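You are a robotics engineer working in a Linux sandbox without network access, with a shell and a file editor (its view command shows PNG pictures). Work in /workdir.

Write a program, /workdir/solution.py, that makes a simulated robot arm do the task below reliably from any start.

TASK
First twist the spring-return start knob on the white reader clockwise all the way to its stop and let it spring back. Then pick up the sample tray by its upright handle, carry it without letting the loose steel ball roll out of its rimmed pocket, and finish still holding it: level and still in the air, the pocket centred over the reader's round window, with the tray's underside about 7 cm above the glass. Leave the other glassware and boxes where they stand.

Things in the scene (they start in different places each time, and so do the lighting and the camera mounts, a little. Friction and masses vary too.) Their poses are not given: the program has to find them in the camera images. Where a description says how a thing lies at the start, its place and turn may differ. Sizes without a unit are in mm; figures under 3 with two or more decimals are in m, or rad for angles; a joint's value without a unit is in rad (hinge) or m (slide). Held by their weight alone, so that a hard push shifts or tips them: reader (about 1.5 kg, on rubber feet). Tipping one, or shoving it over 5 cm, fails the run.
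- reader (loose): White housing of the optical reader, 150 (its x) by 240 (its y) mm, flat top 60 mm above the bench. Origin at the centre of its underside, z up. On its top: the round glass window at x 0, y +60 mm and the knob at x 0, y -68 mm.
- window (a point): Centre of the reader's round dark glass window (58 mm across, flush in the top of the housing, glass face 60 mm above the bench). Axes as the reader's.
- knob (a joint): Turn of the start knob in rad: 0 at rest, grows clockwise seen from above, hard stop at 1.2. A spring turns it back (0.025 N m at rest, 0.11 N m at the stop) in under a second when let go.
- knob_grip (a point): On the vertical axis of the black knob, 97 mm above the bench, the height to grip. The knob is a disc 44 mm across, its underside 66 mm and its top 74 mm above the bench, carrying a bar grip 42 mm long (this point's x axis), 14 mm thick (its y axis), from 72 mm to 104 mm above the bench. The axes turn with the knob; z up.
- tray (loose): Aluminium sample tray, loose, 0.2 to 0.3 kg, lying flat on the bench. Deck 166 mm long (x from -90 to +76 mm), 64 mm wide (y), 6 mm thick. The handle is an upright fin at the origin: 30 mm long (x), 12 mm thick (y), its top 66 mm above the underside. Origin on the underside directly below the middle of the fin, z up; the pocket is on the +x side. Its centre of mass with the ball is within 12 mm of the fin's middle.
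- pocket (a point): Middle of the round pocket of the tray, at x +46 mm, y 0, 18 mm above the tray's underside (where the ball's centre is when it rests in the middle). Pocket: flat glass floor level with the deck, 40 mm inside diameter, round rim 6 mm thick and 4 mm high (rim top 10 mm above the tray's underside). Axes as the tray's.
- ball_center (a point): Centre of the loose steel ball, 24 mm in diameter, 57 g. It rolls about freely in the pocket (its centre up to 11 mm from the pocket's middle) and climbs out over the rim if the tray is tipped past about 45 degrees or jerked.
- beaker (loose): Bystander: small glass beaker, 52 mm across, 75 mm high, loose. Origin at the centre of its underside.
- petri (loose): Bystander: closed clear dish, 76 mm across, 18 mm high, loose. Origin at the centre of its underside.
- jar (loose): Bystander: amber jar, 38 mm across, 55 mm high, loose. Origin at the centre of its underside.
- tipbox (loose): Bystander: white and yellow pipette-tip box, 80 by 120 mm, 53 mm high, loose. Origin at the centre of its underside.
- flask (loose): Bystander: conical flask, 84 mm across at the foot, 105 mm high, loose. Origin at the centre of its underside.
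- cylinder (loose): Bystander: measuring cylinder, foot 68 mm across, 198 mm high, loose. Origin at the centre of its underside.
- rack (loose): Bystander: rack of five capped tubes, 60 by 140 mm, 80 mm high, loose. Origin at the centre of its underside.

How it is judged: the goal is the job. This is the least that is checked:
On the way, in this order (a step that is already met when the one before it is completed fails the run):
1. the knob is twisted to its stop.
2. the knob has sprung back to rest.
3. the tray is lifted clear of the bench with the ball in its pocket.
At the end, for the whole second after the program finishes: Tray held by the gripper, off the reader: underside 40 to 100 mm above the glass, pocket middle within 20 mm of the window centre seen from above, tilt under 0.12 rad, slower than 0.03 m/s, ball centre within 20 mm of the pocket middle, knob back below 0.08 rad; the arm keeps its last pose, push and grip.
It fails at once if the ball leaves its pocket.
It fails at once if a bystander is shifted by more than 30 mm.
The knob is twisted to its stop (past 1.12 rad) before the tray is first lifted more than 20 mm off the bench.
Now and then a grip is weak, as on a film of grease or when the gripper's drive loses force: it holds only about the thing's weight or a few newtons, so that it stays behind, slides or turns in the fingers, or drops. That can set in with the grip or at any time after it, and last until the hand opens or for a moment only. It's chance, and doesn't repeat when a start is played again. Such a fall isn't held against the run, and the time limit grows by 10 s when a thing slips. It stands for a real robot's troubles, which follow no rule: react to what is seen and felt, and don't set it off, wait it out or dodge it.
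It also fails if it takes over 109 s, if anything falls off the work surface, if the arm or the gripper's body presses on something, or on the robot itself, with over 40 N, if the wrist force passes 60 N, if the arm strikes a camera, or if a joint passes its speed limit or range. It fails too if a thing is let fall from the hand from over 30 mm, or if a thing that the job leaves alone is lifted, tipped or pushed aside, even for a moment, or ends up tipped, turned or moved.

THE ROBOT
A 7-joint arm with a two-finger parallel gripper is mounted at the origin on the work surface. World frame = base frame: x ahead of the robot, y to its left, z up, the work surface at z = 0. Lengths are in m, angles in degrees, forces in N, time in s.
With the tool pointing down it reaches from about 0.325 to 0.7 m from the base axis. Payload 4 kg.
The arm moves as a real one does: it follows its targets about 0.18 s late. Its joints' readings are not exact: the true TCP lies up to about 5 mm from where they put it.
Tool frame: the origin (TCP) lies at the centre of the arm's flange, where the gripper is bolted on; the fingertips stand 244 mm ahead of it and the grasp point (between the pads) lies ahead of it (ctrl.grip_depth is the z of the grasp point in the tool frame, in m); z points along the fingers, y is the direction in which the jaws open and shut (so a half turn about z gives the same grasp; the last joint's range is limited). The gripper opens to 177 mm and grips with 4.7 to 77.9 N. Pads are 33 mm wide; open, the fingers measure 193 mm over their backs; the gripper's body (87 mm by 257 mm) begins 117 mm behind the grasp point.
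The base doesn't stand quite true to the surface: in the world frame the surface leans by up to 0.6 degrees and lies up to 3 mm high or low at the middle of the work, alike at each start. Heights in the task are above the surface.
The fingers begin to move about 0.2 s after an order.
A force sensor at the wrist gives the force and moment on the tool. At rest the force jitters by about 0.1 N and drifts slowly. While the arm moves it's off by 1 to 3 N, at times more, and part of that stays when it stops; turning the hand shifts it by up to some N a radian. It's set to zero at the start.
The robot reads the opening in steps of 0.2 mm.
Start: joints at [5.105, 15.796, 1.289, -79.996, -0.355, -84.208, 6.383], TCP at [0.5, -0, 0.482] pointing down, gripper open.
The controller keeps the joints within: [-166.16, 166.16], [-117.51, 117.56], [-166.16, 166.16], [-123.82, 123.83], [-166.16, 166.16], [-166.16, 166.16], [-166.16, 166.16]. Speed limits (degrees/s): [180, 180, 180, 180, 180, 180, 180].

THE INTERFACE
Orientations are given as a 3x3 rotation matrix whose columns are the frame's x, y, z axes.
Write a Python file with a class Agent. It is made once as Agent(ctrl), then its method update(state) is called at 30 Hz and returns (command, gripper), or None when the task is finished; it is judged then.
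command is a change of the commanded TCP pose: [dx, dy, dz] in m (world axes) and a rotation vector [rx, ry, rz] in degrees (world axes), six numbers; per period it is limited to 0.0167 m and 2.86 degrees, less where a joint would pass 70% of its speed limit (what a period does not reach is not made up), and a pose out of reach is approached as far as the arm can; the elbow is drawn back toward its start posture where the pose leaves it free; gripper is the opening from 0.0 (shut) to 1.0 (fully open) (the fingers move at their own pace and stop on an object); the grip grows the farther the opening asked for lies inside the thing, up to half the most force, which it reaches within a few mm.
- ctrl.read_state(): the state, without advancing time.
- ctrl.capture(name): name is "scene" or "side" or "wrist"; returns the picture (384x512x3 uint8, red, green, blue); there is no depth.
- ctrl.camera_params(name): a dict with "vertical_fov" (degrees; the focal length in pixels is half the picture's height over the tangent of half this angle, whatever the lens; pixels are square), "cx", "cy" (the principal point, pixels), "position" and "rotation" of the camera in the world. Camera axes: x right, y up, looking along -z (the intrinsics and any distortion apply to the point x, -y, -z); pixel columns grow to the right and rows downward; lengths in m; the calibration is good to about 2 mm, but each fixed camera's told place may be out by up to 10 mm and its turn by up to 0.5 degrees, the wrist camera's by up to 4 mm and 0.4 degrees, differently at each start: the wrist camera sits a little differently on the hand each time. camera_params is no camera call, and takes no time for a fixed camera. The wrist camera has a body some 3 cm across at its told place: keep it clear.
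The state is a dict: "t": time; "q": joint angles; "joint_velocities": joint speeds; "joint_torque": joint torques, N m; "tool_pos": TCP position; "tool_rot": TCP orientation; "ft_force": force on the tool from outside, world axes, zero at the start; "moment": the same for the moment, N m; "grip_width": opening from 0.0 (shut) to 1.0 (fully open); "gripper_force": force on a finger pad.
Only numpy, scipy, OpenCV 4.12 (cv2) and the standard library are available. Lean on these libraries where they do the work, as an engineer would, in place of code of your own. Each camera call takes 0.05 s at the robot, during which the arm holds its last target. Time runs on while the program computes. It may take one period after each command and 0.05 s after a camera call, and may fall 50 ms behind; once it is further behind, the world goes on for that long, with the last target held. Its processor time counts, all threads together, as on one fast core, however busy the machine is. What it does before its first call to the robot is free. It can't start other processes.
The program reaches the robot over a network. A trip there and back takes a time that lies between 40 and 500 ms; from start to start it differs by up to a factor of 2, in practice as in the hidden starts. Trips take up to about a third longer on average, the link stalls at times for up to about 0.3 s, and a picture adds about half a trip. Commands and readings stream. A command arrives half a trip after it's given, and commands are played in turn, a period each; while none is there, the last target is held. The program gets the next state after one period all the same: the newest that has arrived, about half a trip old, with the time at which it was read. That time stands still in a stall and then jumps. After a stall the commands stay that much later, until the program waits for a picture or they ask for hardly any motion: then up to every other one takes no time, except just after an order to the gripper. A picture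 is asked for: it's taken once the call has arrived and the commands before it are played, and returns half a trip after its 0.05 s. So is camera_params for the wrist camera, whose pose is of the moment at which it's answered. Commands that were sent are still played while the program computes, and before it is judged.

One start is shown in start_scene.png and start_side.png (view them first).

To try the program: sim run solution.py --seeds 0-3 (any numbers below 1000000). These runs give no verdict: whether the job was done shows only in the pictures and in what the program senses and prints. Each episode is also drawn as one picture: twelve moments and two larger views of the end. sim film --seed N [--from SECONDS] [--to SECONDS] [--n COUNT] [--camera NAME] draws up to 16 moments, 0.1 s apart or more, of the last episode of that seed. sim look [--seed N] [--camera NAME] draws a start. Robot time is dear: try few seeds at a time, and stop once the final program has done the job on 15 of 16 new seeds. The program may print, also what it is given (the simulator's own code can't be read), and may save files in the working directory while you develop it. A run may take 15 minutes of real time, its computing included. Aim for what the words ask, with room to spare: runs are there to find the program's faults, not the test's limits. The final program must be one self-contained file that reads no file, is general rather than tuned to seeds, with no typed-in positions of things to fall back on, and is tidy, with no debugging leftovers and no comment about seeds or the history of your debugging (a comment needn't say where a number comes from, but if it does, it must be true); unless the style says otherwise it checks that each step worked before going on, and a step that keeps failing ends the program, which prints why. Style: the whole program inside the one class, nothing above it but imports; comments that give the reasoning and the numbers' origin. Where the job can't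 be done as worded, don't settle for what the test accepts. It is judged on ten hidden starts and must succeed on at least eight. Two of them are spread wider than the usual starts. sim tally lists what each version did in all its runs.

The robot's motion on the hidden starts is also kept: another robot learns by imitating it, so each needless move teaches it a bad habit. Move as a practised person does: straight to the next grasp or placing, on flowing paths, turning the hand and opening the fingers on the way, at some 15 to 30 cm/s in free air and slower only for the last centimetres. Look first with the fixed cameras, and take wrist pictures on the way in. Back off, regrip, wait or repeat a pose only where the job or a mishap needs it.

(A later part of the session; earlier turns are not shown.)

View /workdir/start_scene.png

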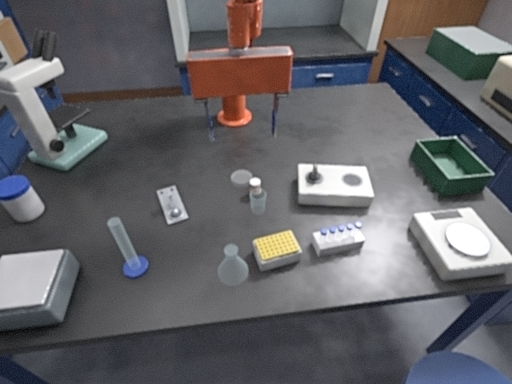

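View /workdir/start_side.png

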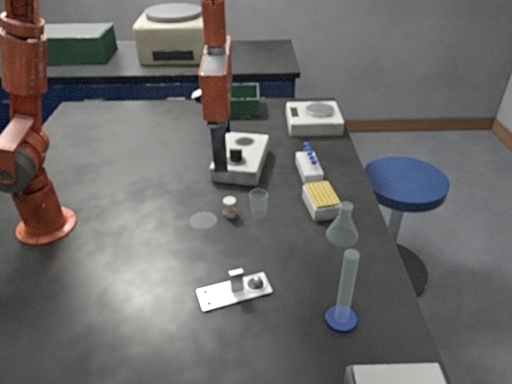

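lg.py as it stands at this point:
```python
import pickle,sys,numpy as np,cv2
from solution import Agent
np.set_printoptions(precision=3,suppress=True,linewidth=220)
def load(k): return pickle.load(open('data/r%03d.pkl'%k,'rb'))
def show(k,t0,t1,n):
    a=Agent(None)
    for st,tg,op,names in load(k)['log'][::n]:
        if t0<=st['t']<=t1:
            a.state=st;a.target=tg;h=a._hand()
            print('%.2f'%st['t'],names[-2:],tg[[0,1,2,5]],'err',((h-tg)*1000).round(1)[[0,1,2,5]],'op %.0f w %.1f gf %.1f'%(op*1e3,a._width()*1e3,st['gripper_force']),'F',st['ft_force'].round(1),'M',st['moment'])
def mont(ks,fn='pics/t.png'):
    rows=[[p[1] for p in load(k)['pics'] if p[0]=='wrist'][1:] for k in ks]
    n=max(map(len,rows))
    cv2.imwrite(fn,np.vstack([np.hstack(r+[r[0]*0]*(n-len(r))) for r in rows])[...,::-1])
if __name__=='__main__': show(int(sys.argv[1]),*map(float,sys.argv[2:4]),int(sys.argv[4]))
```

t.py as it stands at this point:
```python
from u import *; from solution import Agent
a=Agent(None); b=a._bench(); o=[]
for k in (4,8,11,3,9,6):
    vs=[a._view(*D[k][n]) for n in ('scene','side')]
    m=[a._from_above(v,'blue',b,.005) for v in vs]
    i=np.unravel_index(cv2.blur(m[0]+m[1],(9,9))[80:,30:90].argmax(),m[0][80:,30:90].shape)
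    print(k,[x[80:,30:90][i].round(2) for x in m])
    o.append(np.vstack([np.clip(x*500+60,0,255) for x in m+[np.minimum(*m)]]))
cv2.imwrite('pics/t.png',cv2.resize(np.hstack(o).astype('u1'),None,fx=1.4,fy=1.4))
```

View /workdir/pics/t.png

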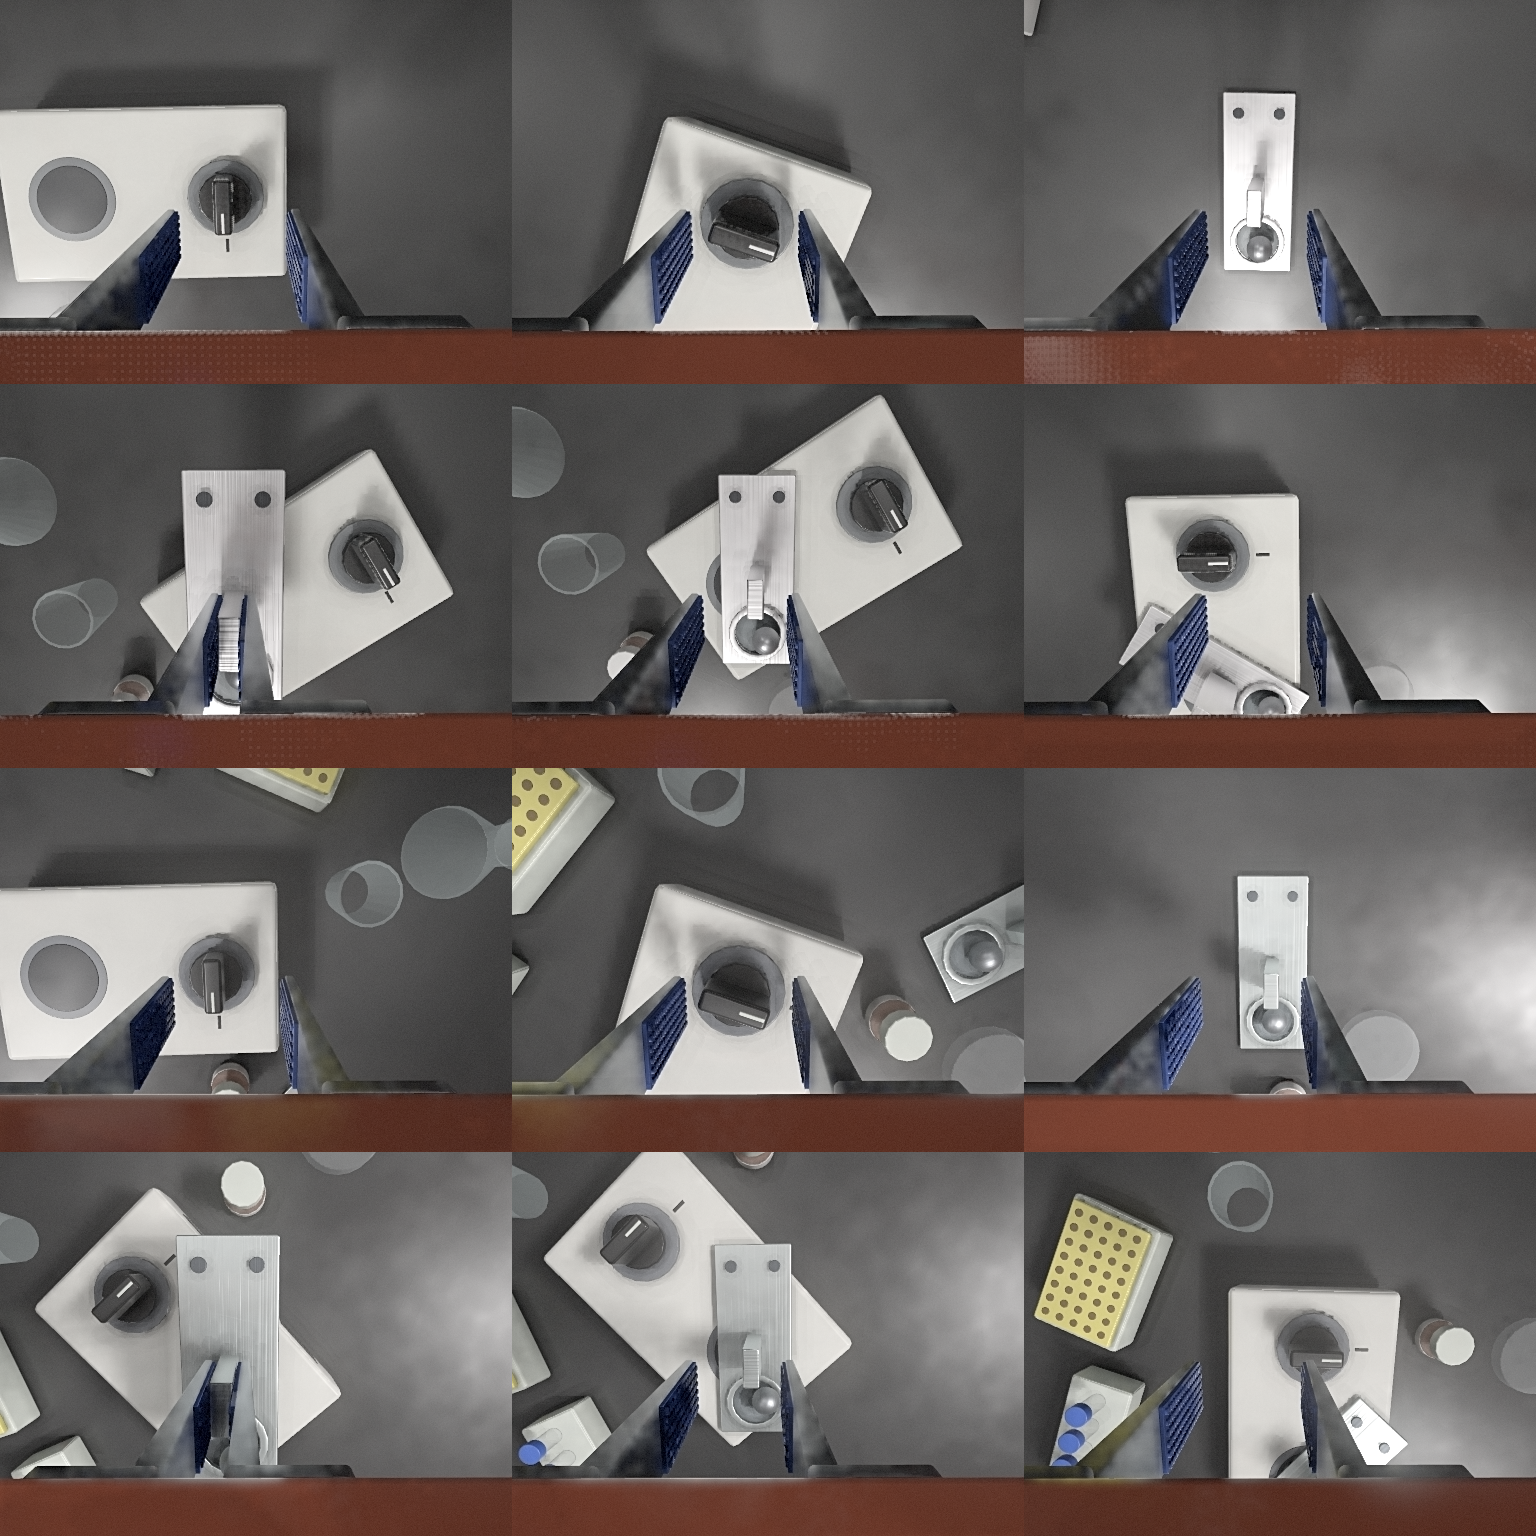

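```bash
cd /workdir; cat > t.py <<'E'
from lg import *
from scipy.optimize import least_squares
np.set_printoptions(precision=4)
def views(k):
    r=load(k); a=Agent(None); a.mount=r['mount']; out=[]
    for n,p,st,_ in r['pics']:
        if n!='wrist': continue
        class C:
            capture=lambda s,n:p
            read_state=lambda s:st
        a.ctrl=C(); a.state=st; a.target=None; a.target=a._hand()
        g=a._wrist_view()
        try:
            while 1: next(g)
        except StopIteration as e: out.append((e.value,a._hand()))
    return a,r,out
if __name__=='__main__':
  for k in (0,1):
    a,r,V=views(k)
    rd=[c[2] for c in r['calls'] if c[0]=='_see_reader'][0]; tr=[c[2] for c in r['calls'] if c[0]=='_see_tray'][0]
    for name,E,pose,idx,c in (('win',a._ring(a.WINDOW,.036,48),rd,(0,1),a.WINDOW),('skirt',a._ring((0,-.068,.06),.032,48),rd,(0,1,2,4),(0,-.068,.06)),('tray',a.tray_edges,tr,(0,3),(0,0,.006))):
        A=np.zeros((3,3));b=np.zeros(3)
        for i in idx:
            v=V[i][0]; p,q=a._fit(v,E,pose,(.01,.01,.01,0,0,.02 if name=='tray' else 0),(6,4,2)); P=a._place(p,c); print(' ',name,i,P,round(q,2))
            if q>.6: d=P-v['position']; d/=np.linalg.norm(d); M=np.eye(3)-np.outer(d,d); A+=M; b+=M@v['position']
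        print(k,name,'tri',np.linalg.lstsq(A,b)[0])
    v,h=V[4]; held=[c[3][0] for c in r['calls'] if c[0]=='_see_held_tray'][0]
    for sg in (0,1):
      for E in (a.tray_edges,a.tray_edges[56:]):
        p,q=a._fit(v,E,a._compose(h,held),(.005,.005,.01,0,.1,.01),(6,4,2),signed=sg); print('held',a._compose(a._invert(h),p),q)
E
python3 t.py
```

```text
  win 0 [ 0.4942 -0.0714  0.061 ] 1.0
  win 1 [ 0.498  -0.0715  0.0661] 1.0
0 win tri [ 0.4966 -0.071   0.0659]
  skirt 0 [ 0.4528 -0.1905  0.0659] 0.9
  skirt 1 [ 0.4554 -0.1909  0.0645] 0.85
  skirt 2 [ 0.4545 -0.1919  0.0638] 0.86
  skirt 4 [ 0.4542 -0.1918  0.0646] 0.85
0 skirt tri [ 0.4541 -0.1914  0.0645]
  tray 0 [0.4476 0.3355 0.0132] 0.91
  tray 3 [0.4466 0.3317 0.0085] 0.9
0 tray tri [0.4487 0.3295 0.0205]
held [-0.0017  0.0005 -0.0281 -0.     -0.0005  3.1335] 0.7339449541284404
held [-0.0014  0.0006 -0.0278 -0.     -0.0266  3.134 ] 0.891566265060241
held [-0.0018  0.0005 -0.0275 -0.     -0.0074  3.1328] 0.7155963302752294
held [-0.0014  0.0006 -0.0275 -0.     -0.0339  3.1341] 0.8902439024390244
  win 0 [0.5582 0.1873 0.0667] 1.0
  win 1 [0.5597 0.1875 0.0674] 1.0
1 win tri [0.5581 0.1892 0.0632]
  skirt 0 [0.5976 0.0663 0.0663] 0.94
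  skirt 1 [0.5988 0.067  0.0665] 0.85
  skirt 2 [0.5986 0.0662 0.0664] 0.93
  skirt 4 [0.5968 0.0667 0.0672] 0.83
1 skirt tri [0.598  0.0669 0.0635]
  tray 0 [ 0.4376 -0.1004  0.0064] 0.99
  tray 3 [ 0.44   -0.0984  0.0049] 0.91
1 tray tri [ 0.4392 -0.0997  0.0112]
held [-0.0007 -0.0003 -0.0255 -0.      0.0034  3.14  ] 0.6238532110091743
held [-0.0003 -0.0002 -0.0234 -0.     -0.0616  3.1367] 0.725
held [-0.0001 -0.0007 -0.0304 -0.      0.0712  3.1461] 0.6428571428571429
held [ 0.     -0.0006 -0.0295 -0.      0.0332  3.1424] 0.7349397590361446
```

```bash
cd /workdir; cp t.py tv.py; cat > t.py <<'E'
from tv import *
o=[]
for k in (0,1):
    a,r,V=views(k); pics=[p[1] for p in r['pics'] if p[0]=='wrist']
    tr=[c[2] for c in r['calls'] if c[0]=='_see_tray'][0]
    held=[c[3][0] for c in r['calls'] if c[0]=='_see_held_tray'][0]
    for i,pose in ((3,tr),(4,a._fit(V[4][0],a.tray_edges,a._compose(V[4][1],held),(.005,.005,.01,0,0,.01),(6,4,2),signed=0)[0])):
        v=V[i][0]; im=pics[i].copy(); im[v['clear']==0]//=2
        im=cv2.resize(im[70:330,170:300],None,fx=4,fy=4,interpolation=cv2.INTER_CUBIC)
        for p in a._project(v,a._place(pose,a.tray_edges[:,:3])): cv2.circle(im,tuple(np.int32(np.rint((p-(170,70)+.5)*4-.5)).tolist()),1,(255,0,0),-1)
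        o.append(im)
cv2.imwrite('pics/t.png',np.hstack(o)[...,::-1])
E
python3 t.py
```

View /workdir/pics/t.png

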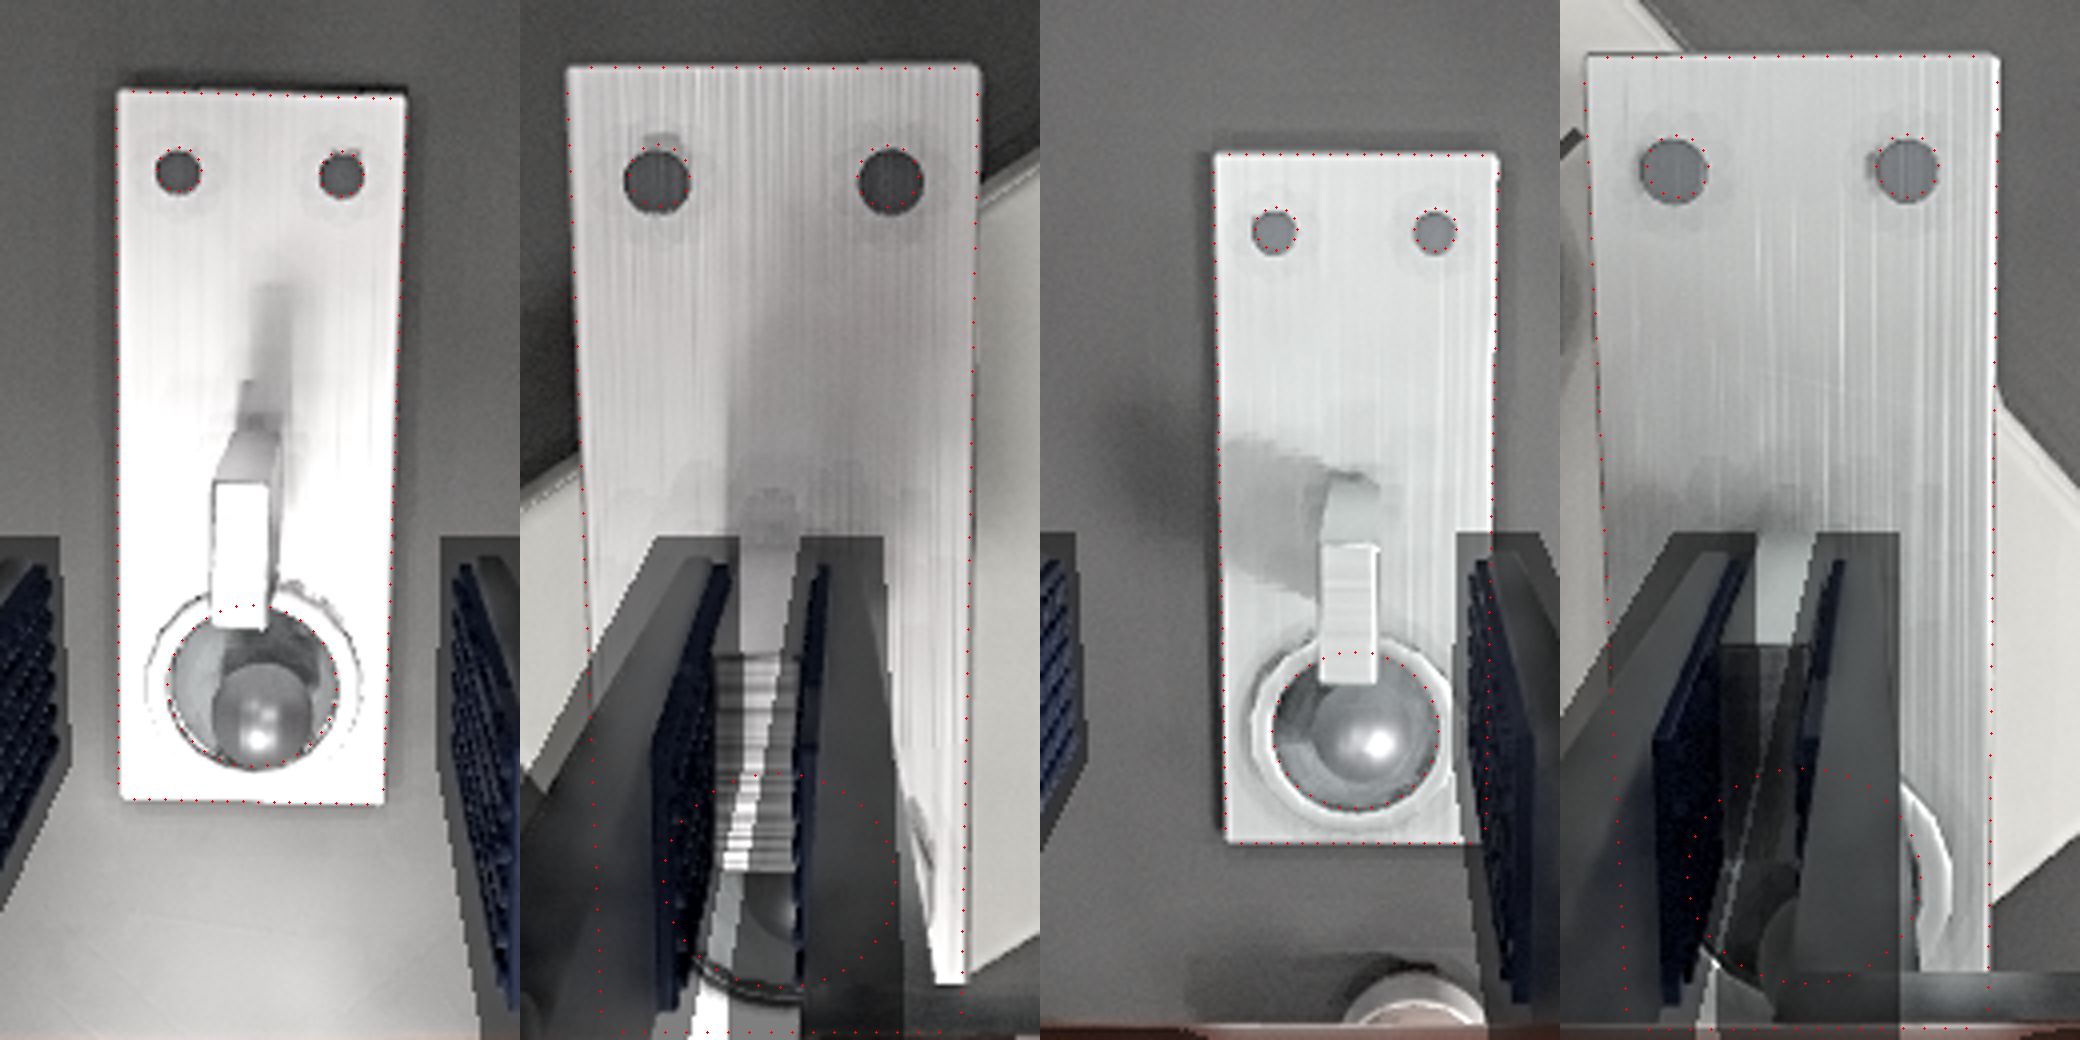

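```bash
cd /workdir; (cat solution.py; cat <<'E'
np.set_printoptions(precision=4, suppress=True)
B=Agent
class Agent(B):
    def touch(s,p):
        s.opening=0.03
        yield from s._follow(s._path([(p+(0,0,.05,0,0,0),.15),(p+(0,0,.009,0,0,0),.1)]))
        yield from s._wait_until(lambda:False,.8)
        f0=s.state['ft_force'][2]; L=[]
        while s.state['ft_force'][2]-f0<3 and s.target[2]>p[2]-.012:
            yield s._command(s.target-(0,0,.00015,0,0,0)); L.append((s._hand()[2]-p[2],s.state['ft_force'][2]-f0))
        print('touch',p,np.array(L[-12::2]).T)
    def _job(s):
        s.target=s._hand(); v=s._fixed_views(); s._calibrate_wrist(); r=s._find_reader(v); d=s._find_deck(v,r)
        s.opening=.064
        yield from s._go_over(s._over_knob(r,.149,r[5])); r=s._see_reader((yield from s._wrist_view()),r); s.target=s._hand()
        yield from s.touch(np.r_[s._place(r,(0,0.0,.06)),0,0,r[5]])
        s.opening=.06; yaw=s._nearest_yaw(d[5],d)
        yield from s._go_over(np.r_[d[:2],.13,0,0,yaw]); t=s._see_tray((yield from s._wrist_view()),d); s.target=s._hand()
        s.opening=.03
        yield from s._follow(s._path([(np.r_[s._place(t,(-.045,0,.11)),0,0,yaw],.15)]))
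        yield from s.touch(np.r_[s._place(t,(-.045,0,.006)),0,0,yaw])
        yield from s._follow(s._path([(s.target+(0,0,.02,0,0,0),.1)]))
E
) > touch.py; sim run touch.py --seeds 7
```

```text
seed 7: ran (17.52 s, 0.26 s of it while the program computed)
  peaks (forces smoothed over 0.04 s; joint_speed as a share of its limit): {'wrist_N': 18.17, 'joint_speed': 0.28}
  printed:
    touch [ 0.5298  0.1386  0.0641  0.      0.     -0.2022] [[-0.0002 -0.0004 -0.0009 -0.0012 -0.0014 -0.0014]
     [ 0.0075 -0.0924 -0.1819 -0.0407  0.8549  2.1936]]
    touch [ 0.4977 -0.0841  0.0069  0.      0.     -0.4014] [[ 0.0011  0.0008  0.0006  0.0002 -0.0001 -0.0001]
     [-0.1175 -0.4742 -0.3094 -0.274   0.7721  1.4513]]
seed 7 drawn, picture: /workdir/pics/film_19_7.png
1 run
```

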